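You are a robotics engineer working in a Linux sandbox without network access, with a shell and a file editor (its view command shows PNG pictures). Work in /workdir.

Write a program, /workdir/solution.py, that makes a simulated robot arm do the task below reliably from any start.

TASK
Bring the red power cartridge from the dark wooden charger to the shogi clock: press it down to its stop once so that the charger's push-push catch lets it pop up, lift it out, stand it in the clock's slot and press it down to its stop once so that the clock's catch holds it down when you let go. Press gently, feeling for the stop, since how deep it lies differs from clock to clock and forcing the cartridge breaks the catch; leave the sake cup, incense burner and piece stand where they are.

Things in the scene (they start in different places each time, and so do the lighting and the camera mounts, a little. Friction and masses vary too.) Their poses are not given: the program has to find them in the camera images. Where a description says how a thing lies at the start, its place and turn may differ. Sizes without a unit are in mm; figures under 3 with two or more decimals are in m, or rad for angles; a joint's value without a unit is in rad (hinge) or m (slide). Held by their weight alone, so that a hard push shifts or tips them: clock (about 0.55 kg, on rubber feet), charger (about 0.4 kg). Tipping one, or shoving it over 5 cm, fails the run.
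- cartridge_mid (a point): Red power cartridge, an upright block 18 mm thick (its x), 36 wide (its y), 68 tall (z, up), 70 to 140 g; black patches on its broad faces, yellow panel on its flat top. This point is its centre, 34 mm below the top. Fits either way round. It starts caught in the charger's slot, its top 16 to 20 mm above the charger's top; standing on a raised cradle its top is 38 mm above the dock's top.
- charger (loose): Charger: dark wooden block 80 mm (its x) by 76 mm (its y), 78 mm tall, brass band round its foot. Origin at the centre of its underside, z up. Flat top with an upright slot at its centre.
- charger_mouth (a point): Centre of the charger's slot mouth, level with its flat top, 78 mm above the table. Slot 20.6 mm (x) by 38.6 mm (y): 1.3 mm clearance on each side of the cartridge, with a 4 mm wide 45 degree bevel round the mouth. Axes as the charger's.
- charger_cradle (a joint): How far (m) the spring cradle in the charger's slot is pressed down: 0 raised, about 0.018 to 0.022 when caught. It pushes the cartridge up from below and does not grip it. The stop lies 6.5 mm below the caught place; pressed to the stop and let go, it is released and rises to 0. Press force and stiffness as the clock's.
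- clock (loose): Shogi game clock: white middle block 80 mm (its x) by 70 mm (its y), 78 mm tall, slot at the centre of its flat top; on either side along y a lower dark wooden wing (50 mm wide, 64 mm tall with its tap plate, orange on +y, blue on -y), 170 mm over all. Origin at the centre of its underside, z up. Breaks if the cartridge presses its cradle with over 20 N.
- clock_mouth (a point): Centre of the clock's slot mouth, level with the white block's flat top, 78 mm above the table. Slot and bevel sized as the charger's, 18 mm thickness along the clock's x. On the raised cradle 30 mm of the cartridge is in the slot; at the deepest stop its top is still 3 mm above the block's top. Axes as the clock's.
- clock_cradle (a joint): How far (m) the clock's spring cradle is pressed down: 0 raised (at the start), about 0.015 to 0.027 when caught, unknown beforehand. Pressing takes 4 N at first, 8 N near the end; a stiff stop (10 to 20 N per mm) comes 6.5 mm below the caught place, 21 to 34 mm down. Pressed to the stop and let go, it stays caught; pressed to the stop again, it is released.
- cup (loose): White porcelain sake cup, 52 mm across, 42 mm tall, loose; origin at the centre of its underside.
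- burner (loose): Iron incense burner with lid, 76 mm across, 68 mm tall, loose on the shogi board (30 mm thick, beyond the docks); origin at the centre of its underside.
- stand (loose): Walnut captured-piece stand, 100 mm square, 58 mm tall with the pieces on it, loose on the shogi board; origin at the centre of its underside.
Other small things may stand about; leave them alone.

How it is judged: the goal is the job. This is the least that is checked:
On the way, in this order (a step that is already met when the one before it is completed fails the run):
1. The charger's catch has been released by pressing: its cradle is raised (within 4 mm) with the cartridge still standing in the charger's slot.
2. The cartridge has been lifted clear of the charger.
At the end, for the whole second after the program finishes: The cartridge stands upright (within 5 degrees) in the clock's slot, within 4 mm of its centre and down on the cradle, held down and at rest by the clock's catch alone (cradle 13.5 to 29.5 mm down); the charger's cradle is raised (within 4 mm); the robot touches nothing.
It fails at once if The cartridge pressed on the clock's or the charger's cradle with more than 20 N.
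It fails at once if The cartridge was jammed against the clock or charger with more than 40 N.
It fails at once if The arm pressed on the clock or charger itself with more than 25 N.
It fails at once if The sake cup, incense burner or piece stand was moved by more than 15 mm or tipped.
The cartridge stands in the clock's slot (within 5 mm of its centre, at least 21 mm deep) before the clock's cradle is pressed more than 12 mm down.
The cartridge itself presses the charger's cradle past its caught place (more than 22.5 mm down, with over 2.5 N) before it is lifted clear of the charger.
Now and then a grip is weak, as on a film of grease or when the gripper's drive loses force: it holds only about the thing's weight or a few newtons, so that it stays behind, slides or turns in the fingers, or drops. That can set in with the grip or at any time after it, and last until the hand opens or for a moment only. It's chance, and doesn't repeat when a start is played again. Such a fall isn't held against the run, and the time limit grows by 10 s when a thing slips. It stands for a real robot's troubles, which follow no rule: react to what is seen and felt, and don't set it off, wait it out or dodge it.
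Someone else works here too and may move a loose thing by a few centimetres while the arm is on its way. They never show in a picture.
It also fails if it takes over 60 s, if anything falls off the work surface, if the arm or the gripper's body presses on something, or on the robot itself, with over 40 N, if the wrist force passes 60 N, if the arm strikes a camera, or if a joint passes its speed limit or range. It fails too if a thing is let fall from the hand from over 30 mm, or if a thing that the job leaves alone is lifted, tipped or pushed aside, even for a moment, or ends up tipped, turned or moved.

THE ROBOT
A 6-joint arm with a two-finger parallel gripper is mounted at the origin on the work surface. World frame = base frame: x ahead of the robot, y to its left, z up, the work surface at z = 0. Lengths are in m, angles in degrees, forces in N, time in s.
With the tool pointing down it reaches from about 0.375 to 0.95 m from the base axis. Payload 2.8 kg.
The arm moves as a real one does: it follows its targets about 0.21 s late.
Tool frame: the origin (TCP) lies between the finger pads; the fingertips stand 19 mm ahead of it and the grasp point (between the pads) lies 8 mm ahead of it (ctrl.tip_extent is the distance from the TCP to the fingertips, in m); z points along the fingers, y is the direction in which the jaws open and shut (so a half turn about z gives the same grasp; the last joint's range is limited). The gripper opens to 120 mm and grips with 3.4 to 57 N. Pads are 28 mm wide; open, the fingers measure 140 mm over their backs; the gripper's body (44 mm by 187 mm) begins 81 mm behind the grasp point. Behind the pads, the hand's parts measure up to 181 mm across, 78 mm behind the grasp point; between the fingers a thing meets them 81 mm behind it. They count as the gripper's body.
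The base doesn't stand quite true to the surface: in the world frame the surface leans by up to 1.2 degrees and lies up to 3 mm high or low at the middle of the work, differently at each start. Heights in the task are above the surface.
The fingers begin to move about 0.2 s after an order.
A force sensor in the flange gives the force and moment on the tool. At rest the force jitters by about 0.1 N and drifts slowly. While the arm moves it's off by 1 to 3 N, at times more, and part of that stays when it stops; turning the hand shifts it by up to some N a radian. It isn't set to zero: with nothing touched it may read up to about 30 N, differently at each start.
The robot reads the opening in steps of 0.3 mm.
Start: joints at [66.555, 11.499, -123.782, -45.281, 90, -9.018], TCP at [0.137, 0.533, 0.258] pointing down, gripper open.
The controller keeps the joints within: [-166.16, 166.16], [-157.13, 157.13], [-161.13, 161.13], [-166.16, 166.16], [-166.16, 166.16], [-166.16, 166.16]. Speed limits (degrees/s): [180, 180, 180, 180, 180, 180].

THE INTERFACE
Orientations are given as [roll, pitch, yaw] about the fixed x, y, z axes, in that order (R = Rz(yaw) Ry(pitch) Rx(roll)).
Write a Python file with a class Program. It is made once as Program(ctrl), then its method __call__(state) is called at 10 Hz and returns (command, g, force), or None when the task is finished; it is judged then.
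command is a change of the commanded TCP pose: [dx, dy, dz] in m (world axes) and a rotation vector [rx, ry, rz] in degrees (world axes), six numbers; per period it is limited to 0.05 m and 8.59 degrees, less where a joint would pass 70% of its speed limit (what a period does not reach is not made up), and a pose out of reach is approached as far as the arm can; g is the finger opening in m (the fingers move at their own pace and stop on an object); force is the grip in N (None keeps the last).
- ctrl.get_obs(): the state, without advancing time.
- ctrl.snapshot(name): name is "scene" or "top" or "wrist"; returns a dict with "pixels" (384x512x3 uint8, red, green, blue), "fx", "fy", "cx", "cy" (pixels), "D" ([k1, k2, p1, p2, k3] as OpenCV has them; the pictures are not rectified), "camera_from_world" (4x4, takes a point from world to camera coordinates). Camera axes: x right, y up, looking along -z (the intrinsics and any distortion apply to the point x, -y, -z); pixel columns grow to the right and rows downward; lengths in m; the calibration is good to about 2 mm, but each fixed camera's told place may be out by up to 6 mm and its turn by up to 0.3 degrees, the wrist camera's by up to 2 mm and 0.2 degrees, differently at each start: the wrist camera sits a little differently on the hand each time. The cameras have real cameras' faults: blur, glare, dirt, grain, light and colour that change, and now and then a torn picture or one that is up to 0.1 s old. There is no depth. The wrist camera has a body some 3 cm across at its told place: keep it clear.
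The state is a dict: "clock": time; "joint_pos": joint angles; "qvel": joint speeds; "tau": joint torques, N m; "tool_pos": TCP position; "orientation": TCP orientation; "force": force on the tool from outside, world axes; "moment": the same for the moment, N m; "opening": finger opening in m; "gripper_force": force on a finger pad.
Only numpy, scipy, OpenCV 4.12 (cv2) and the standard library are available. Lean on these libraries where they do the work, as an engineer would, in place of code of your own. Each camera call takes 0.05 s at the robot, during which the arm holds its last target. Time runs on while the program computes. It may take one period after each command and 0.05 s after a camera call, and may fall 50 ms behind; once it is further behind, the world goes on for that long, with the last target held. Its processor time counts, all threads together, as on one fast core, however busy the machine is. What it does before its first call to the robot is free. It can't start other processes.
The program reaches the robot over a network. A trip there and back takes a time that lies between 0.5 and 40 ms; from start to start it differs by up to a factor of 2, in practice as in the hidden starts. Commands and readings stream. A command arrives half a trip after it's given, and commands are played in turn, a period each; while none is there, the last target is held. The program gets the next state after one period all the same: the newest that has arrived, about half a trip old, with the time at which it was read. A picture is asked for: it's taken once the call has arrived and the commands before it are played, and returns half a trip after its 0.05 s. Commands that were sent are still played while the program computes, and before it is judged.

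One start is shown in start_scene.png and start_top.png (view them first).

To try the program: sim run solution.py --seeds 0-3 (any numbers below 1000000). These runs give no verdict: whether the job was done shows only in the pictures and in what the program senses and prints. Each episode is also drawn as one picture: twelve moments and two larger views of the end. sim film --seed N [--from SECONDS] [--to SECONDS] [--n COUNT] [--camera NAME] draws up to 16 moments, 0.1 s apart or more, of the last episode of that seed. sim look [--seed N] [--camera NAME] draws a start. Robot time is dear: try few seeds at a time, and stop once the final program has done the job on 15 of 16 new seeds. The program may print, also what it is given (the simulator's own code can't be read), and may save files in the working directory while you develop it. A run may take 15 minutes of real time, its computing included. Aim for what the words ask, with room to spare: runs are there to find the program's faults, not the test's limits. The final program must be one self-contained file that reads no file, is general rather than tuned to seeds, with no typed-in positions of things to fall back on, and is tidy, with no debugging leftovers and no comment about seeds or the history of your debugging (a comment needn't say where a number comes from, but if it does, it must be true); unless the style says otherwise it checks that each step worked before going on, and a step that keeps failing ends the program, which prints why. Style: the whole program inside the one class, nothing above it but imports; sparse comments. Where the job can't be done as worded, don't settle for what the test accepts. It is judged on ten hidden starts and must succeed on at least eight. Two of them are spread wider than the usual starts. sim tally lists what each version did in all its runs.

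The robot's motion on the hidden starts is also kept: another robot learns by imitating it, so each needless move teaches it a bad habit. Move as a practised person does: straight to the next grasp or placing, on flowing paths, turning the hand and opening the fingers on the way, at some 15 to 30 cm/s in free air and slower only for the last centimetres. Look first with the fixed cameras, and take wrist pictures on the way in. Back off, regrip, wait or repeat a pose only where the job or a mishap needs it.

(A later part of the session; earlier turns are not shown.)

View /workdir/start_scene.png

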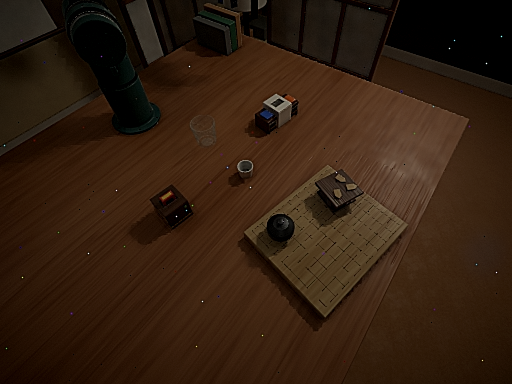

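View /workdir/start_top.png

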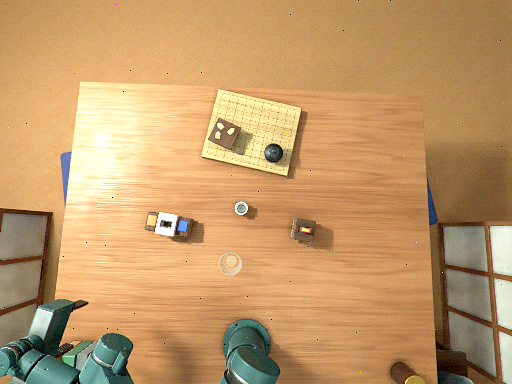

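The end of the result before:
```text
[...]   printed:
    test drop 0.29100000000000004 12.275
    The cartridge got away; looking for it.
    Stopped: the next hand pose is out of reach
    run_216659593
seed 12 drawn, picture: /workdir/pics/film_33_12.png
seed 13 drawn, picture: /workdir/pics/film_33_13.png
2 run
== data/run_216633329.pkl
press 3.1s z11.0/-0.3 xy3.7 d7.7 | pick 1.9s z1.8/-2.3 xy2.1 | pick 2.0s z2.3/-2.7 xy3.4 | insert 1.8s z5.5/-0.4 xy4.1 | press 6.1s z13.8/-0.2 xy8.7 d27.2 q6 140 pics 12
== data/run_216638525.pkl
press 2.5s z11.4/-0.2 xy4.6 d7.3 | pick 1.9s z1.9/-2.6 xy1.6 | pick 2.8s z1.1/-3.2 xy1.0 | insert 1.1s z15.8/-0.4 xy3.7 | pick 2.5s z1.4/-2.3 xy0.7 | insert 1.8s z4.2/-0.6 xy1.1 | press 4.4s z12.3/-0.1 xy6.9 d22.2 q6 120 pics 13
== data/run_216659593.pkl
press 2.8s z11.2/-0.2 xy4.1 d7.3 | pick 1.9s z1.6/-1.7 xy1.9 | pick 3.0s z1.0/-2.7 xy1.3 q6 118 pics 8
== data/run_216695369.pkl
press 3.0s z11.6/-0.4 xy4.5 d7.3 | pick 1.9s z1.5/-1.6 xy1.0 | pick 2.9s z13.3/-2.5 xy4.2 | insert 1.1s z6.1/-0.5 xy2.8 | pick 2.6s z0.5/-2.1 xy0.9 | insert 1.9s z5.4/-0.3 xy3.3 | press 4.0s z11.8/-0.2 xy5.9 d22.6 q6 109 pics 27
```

```bash
cd /workdir; python3 show.py epw 216659593 | sed 's/m0\.[0-9]* //g'; cp t.png t2.png; python3 show.py epw 216695369|tail -n +6;  python3 show.py l 216633329 | tail -32 | head -24 | cut -c1-120;python3 show.py l 216695369 | grep -A4 feel_down | head -34 | tail -16|cut -c1-120
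```

View /workdir/t.png

View /workdir/t2.png

```text
== data/run_216659593.pkl
4.5 pic3 fit_dock 1.00 [623.0, -255.8, 78.5, 2783.2, -0.1, -0.0, 17.7]
5.0 pic4 fit_dock 1.00 [622.9, -256.0, 78.4, 2783.0, -0.2, -0.1, 17.5]
9.3 pic5 fit_dock 0.77 [623.7, -255.5, 80.1, 2790.8, -0.7, -0.2, 27.9]
9.3 pic5 fit_dock 0.98 [623.1, -256.8, 78.1, 2792.9, -0.6, 0.1, 35.6]
14.0 pic6 fit_loose 1.00 [-1.3, 2.1, -0.1, -46.2]
14.0 pic6 fit_loose 0.53 [-4.3, 1.9, 0.0, -228.0]
14.0 pic6 fit_loose 0.17 [-2.9, 4.3, 0.0, -90.8]
15.6 pic7 fit_loose 0.83 [0.7, -1.4, -0.1, 4.3]

m0.65 m0.42 m0.50 m0.42 m0.33 m0.30 14.5 pic6 fit_loose 0.81 [0.6, 1.1, -0.1, 71.4]
14.5 pic6 fit_loose 0.39 [2.2, 0.7, -0.0, 35.7]
14.5 pic6 fit_loose 0.28 [-5.4, 2.3, 0.0, 47.1]
16.2 pic7 fit_loose 0.83 [-2.0, -2.2, -0.1, -40.4]
24.5 pic8 fit_loose 0.83 [4.9, 2.2, -0.1, 14.7]
30.0 pic9 fit_held 0.80 [-3.8, 0.3, 0.3, -1.2]
30.0 pic9 fit_held 0.78 [-3.3, 0.3, -0.2, -12.1]
30.0 pic9 fit_held 0.67 [0.3, -2.4, -14.3, 364.7]
30.0 pic9 fit_held 0.80 [-3.9, 0.3, 0.4, 0.1]
30.0 pic9 fit_held 0.78 [-3.3, 0.3, -0.1, -11.0]
30.0 pic9 fit_held 0.58 [-1.7, -0.9, 7.8, 331.6]
m0.75 30.0 pic9 fit_dock 0.98 [608.4, 131.7, 78.1, -248.9, 0.0, 0.0, 0.0]
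30.7 pic10 fit_held 0.80 [-0.3, 0.1, 0.5, 3.9]
30.7 pic10 fit_held 0.73 [0.9, -0.0, -0.8, -18.9]
30.7 pic10 fit_held 1.00 [-3.2, 0.1, 2.3, 68.3]
30.7 pic10 fit_dock 1.00 [609.2, 130.7, 79.5, -236.7, 0.0, 0.0, 0.0]
31.0 pic11 fit_held 0.83 [2.2, -0.1, 1.3, -52.2]
31.0 pic11 fit_dock 1.00 [609.1, 130.8, 79.7, -235.8, 0.0, 0.0, 0.0]
31.4 pic12 fit_held 0.72 [0.5, 0.1, -2.2, -3.4]
31.4 pic12 fit_held 0.78 [1.8, 0.1, -3.5, -27.8]
31.4 pic12 fit_held 1.00 [-2.4, 0.1, -0.7, 55.6]
31.4 pic12 fit_dock 1.00 [609.2, 130.7, 79.6, -237.0, 0.0, 0.0, 0.0]
31.8 pic13 fit_held 0.83 [2.2, -0.1, 1.1, -55.6]
31.8 pic13 fit_dock 1.00 [609.1, 130.7, 79.8, -238.1, 0.0, 0.0, 0.0]
32.1 pic14 fit_held 0.70 [0.9, 0.1, -2.7, -8.3]
32.1 pic14 fit_held 0.78 [2.0, 0.0, -3.8, -28.2]
32.1 pic14 fit_held 1.00 [-2.2, 0.1, -0.9, 55.9]
32.1 pic14 fit_dock 1.00 [609.3, 130.7, 79.6, -236.6, 0.0, 0.0, 0.0]
32.5 pic15 fit_held 0.83 [2.3, -0.1, 1.1, -58.1]
32.5 pic15 fit_dock 1.00 [609.0, 130.8, 79.8, -236.8, 0.0, 0.0, 0.0]
32.8 pic16 fit_held 0.72 [0.8, 0.1, -2.7, -5.4]
32.8 pic16 fit_held 0.73 [1.8, 0.1, -3.7, -24.5]
32.8 pic16 fit_held 1.00 [-2.2, 0.1, -1.1, 56.0]
32.8 pic16 fit_dock 1.00 [609.3, 130.7, 79.5, -236.3, 0.0, 0.0, 0.0]
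33.2 pic17 fit_held 0.83 [2.1, -0.1, 1.2, -55.5]
33.2 pic17 fit_dock 1.00 [609.1, 130.8, 79.7, -236.3, 0.0, 0.0, 0.0]
33.5 pic18 fit_held 0.72 [0.8, 0.1, -2.7, -6.7]
33.5 pic18 fit_held 0.83 [2.0, 0.0, -3.9, -29.2]
33.5 pic18 fit_dock 1.00 [609.3, 130.8, 79.6, -235.9, 0.0, 0.0, 0.0]
m0.49 m0.61 m0.30 m0.30 m0.27 36.0 pic21 fit_held 0.83 [-1.1, -0.0, 0.7, 21.9]
m0.75 36.0 pic21 fit_dock 1.00 [609.1, 130.6, 79.5, -236.3, 0.0, 0.0, 0.0]
36.5 pic22 fit_held 0.80 [0.3, 0.0, -0.2, -7.2]
36.5 pic22 fit_held 0.82 [1.0, -0.0, -0.8, -21.0]
36.5 pic22 fit_dock 1.00 [609.1, 130.7, 79.5, -236.8, 0.0, 0.0, 0.0]
40.2 pic23 fit_dock 0.69 [608.0, 131.4, 80.4, -237.1, 0.2, 0.2, 4.7]
40.2 pic23 fit_dock 1.00 [607.8, 131.4, 80.1, -236.5, -0.1, -0.0, 36.2]
45.7 pic24 fit_dock 1.00 [607.7, 131.5, 80.3, -235.0, 0.1, -0.1, 19.5]
45.7 pic24 fit_dock 1.00 [607.7, 131.5, 80.2, -235.0, 0.2, -0.1, 20.0]
46.1 pic25 fit_dock 1.00 [607.6, 131.5, 80.1, -235.5, 0.0, -0.2, 19.4]
46.1 pic25 fit_dock 1.00 [607.6, 131.5, 80.0, -235.2, 0.1, -0.2, 20.1]
46.5 pic26 fit_dock 1.00 [607.7, 131.6, 80.2, -235.6, 0.1, -0.1, 19.4]
46.5 pic26 fit_dock 1.00 [607.7, 131.6, 80.1, -235.5, 0.2, -0.1, 20.8]

26.67 latch_in_clock/press [441.8 374.8 110.3] [2.2 0.9 2.6] [-8.1 -5.6  5.3] 0.6 4.2
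26.77 latch_in_clock/press [441.8 374.8 110.1] [2.2 0.9 2.6] [-8.2 -5.2  5.5] 0.6 4.2
26.87 latch_in_clock/press [441.7 375.1 109.8] [2.1 1.2 2.5] [-5.4 -1.3  1.8] 0.6 3.2
26.97 latch_in_clock/press [442.  375.2 109.8] [2.4 1.3 2.8] [-6.2 -3.6  4.1] 0.6 3.6
27.07 latch_in_clock/press [442.  375.2 109.6] [2.4 1.3 2.8] [-6.5 -3.4  4.1] 0.6 3.5
27.17 latch_in_clock/press [442.  375.2 109.3] [2.4 1.3 2.8] [-6.5 -3.6  4.2] 0.6 3.6
27.27 latch_in_clock/press [442.  375.2 109.1] [2.4 1.3 2.9] [-7.  -3.6  4.7] 0.6 3.8
27.37 latch_in_clock/press [442.  375.2 108.9] [2.4 1.3 2.9] [-7.  -4.   4.9] 0.6 3.8
27.47 latch_in_clock/press [442.  375.2 108.6] [2.4 1.3 2.9] [-6.5 -3.8  5. ] 0.6 3.9
27.57 latch_in_clock/press [442.  375.2 108.4] [2.4 1.3 2.9] [-6.9 -3.8  4.9] 0.6 3.9
27.67 latch_in_clock/press [442.  375.2 108.1] [2.4 1.3 2.9] [-6.9 -3.6  4.9] 0.6 3.9
27.77 latch_in_clock/press [442.  375.2 107.9] [2.4 1.3 2.8] [-6.6 -3.6  4.8] 0.6 3.9
27.87 latch_in_clock/press [442.  375.2 107.6] [2.4 1.3 2.8] [-6.8 -3.7  4.5] 0.6 4.0
27.97 latch_in_clock/press [442.  375.2 107.4] [2.4 1.3 2.9] [-7.2 -3.8  5.2] 0.6 4.0
28.07 latch_in_clock/press [441.9 375.2 107.1] [2.4 1.3 2.8] [-7.2 -3.9  4.8] 0.6 4.0
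28.17 latch_in_clock/press [441.9 375.2 106.8] [2.4 1.3 2.8] [-7.  -3.7  5.2] 0.6 4.0
28.27 latch_in_clock/press [441.9 375.2 106.6] [2.3 1.3 2.8] [-7.  -3.9  5. ] 0.6 4.0
28.37 latch_in_clock/press [441.9 375.2 106.3] [2.4 1.3 2.8] [-6.8 -3.8  5.2] 0.6 4.1
28.47 latch_in_clock/press [441.9 375.2 106.1] [2.3 1.3 2.8] [-7.3 -4.   5.4] 0.6 4.2
28.57 latch_in_clock/press [442.  375.2 106. ] [2.4 1.3 3. ] [-8.1 -4.6  7. ] 0.6 5.0
28.67 latch_in_clock/play [442.  375.2 105.9] [2.4 1.3 0.8] [-9.  -5.1  8.7] 0.6 5.8
28.77 latch_in_clock/play [442.1 375.2 105.8] [ 2.5  1.4 -5.1] [-9.9 -5.7 10. ] 0.6 6.4
28.87 latch_in_clock/play [442.  375.2 105.8] [  2.5   1.4 -14. ] [-9.7 -5.8  9.5] 0.6 6.2
28.97 latch_in_clock/play [441.9 375.2 105.9] [  2.3   1.3 -24.9] [-6.3 -3.6  3.1] 0.6 3.5
18.07 bring/pick/feel_down [544.2   5.8  32.1] [-0.   0.1  3.7] [ 1.7  7.3 -0.8] 54.0 0.1
18.18 bring/pick/until [544.2   5.9  30.8] [-0.   0.1  2.4] [ 2.   7.2 -1. ] 54.0 0.1
18.27 bring/pick/until [544.2   5.4  29.5] [-0.1 -0.3  1.1] [ 2.   7.5 -1.1] 54.0 0.1
18.38 bring/pick/until [544.2   5.4  28.8] [-0.1 -0.3  0.4] [ 1.9  7.3 -1.1] 54.0 0.1
18.48 bring/pick/until [544.1   5.5  28.5] [-0.1 -0.3  0.1] [ 1.8  7.5 -0.8] 38.5 0.0
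--
24.48 bring/pick/feel_down/play [ 573.5 -306.8  164.5] [ 0.4 -1.4  3.9] [ 2.3  7.3 -1.4] 75.9 0.0
24.63 bring/pick/feel_down/play [ 573.3 -305.9  163.2] [-0.4 -0.7  7.2] [ 2.6  7.6 -1.4] 75.9 0.0
24.73 bring/pick/feel_down/play [ 573.3 -305.7  162.3] [-1.2 -0.8 13.2] [ 2.9  7.6 -0.8] 75.9 0.0
24.83 bring/pick/feel_down/play [ 573.1 -305.3  159.7] [-2.4 -0.8 18.6] [ 2.2  8.1 -1. ] 61.3 0.0
24.93 bring/pick/feel_down/play [ 572.5 -304.5  154.2] [-4.  -0.4 21.2] [ 2.4  7.8 -1.5] 54.9 0.0
25.03 bring/pick/feel_down/play [ 572.  -303.9  146.6] [-5.3  0.  20.4] [ 2.3  7.8 -1.9] 54.0 0.0
25.13 bring/pick/feel_down/play [ 573.3 -305.4  140.1] [-4.6 -1.7 18.5] [ 2.4  7.8 -1.1] 54.0 0.0
25.23 bring/pick/feel_down/play [ 574.2 -306.2  132.9] [-3.8 -2.6 12.9] [ 1.6  7.6 -1.7] 54.0 0.0
25.33 bring/pick/feel_down [ 575.6 -305.3  126.7] [-2.4 -1.7  6.8] [ 2.1  7.2 -1.6] 54.0 0.0
25.43 bring/pick/feel_down [ 576.6 -304.5  122.7] [-1.4 -0.9  4. ] [ 2.   7.3 -1.8] 54.0 0.0
```

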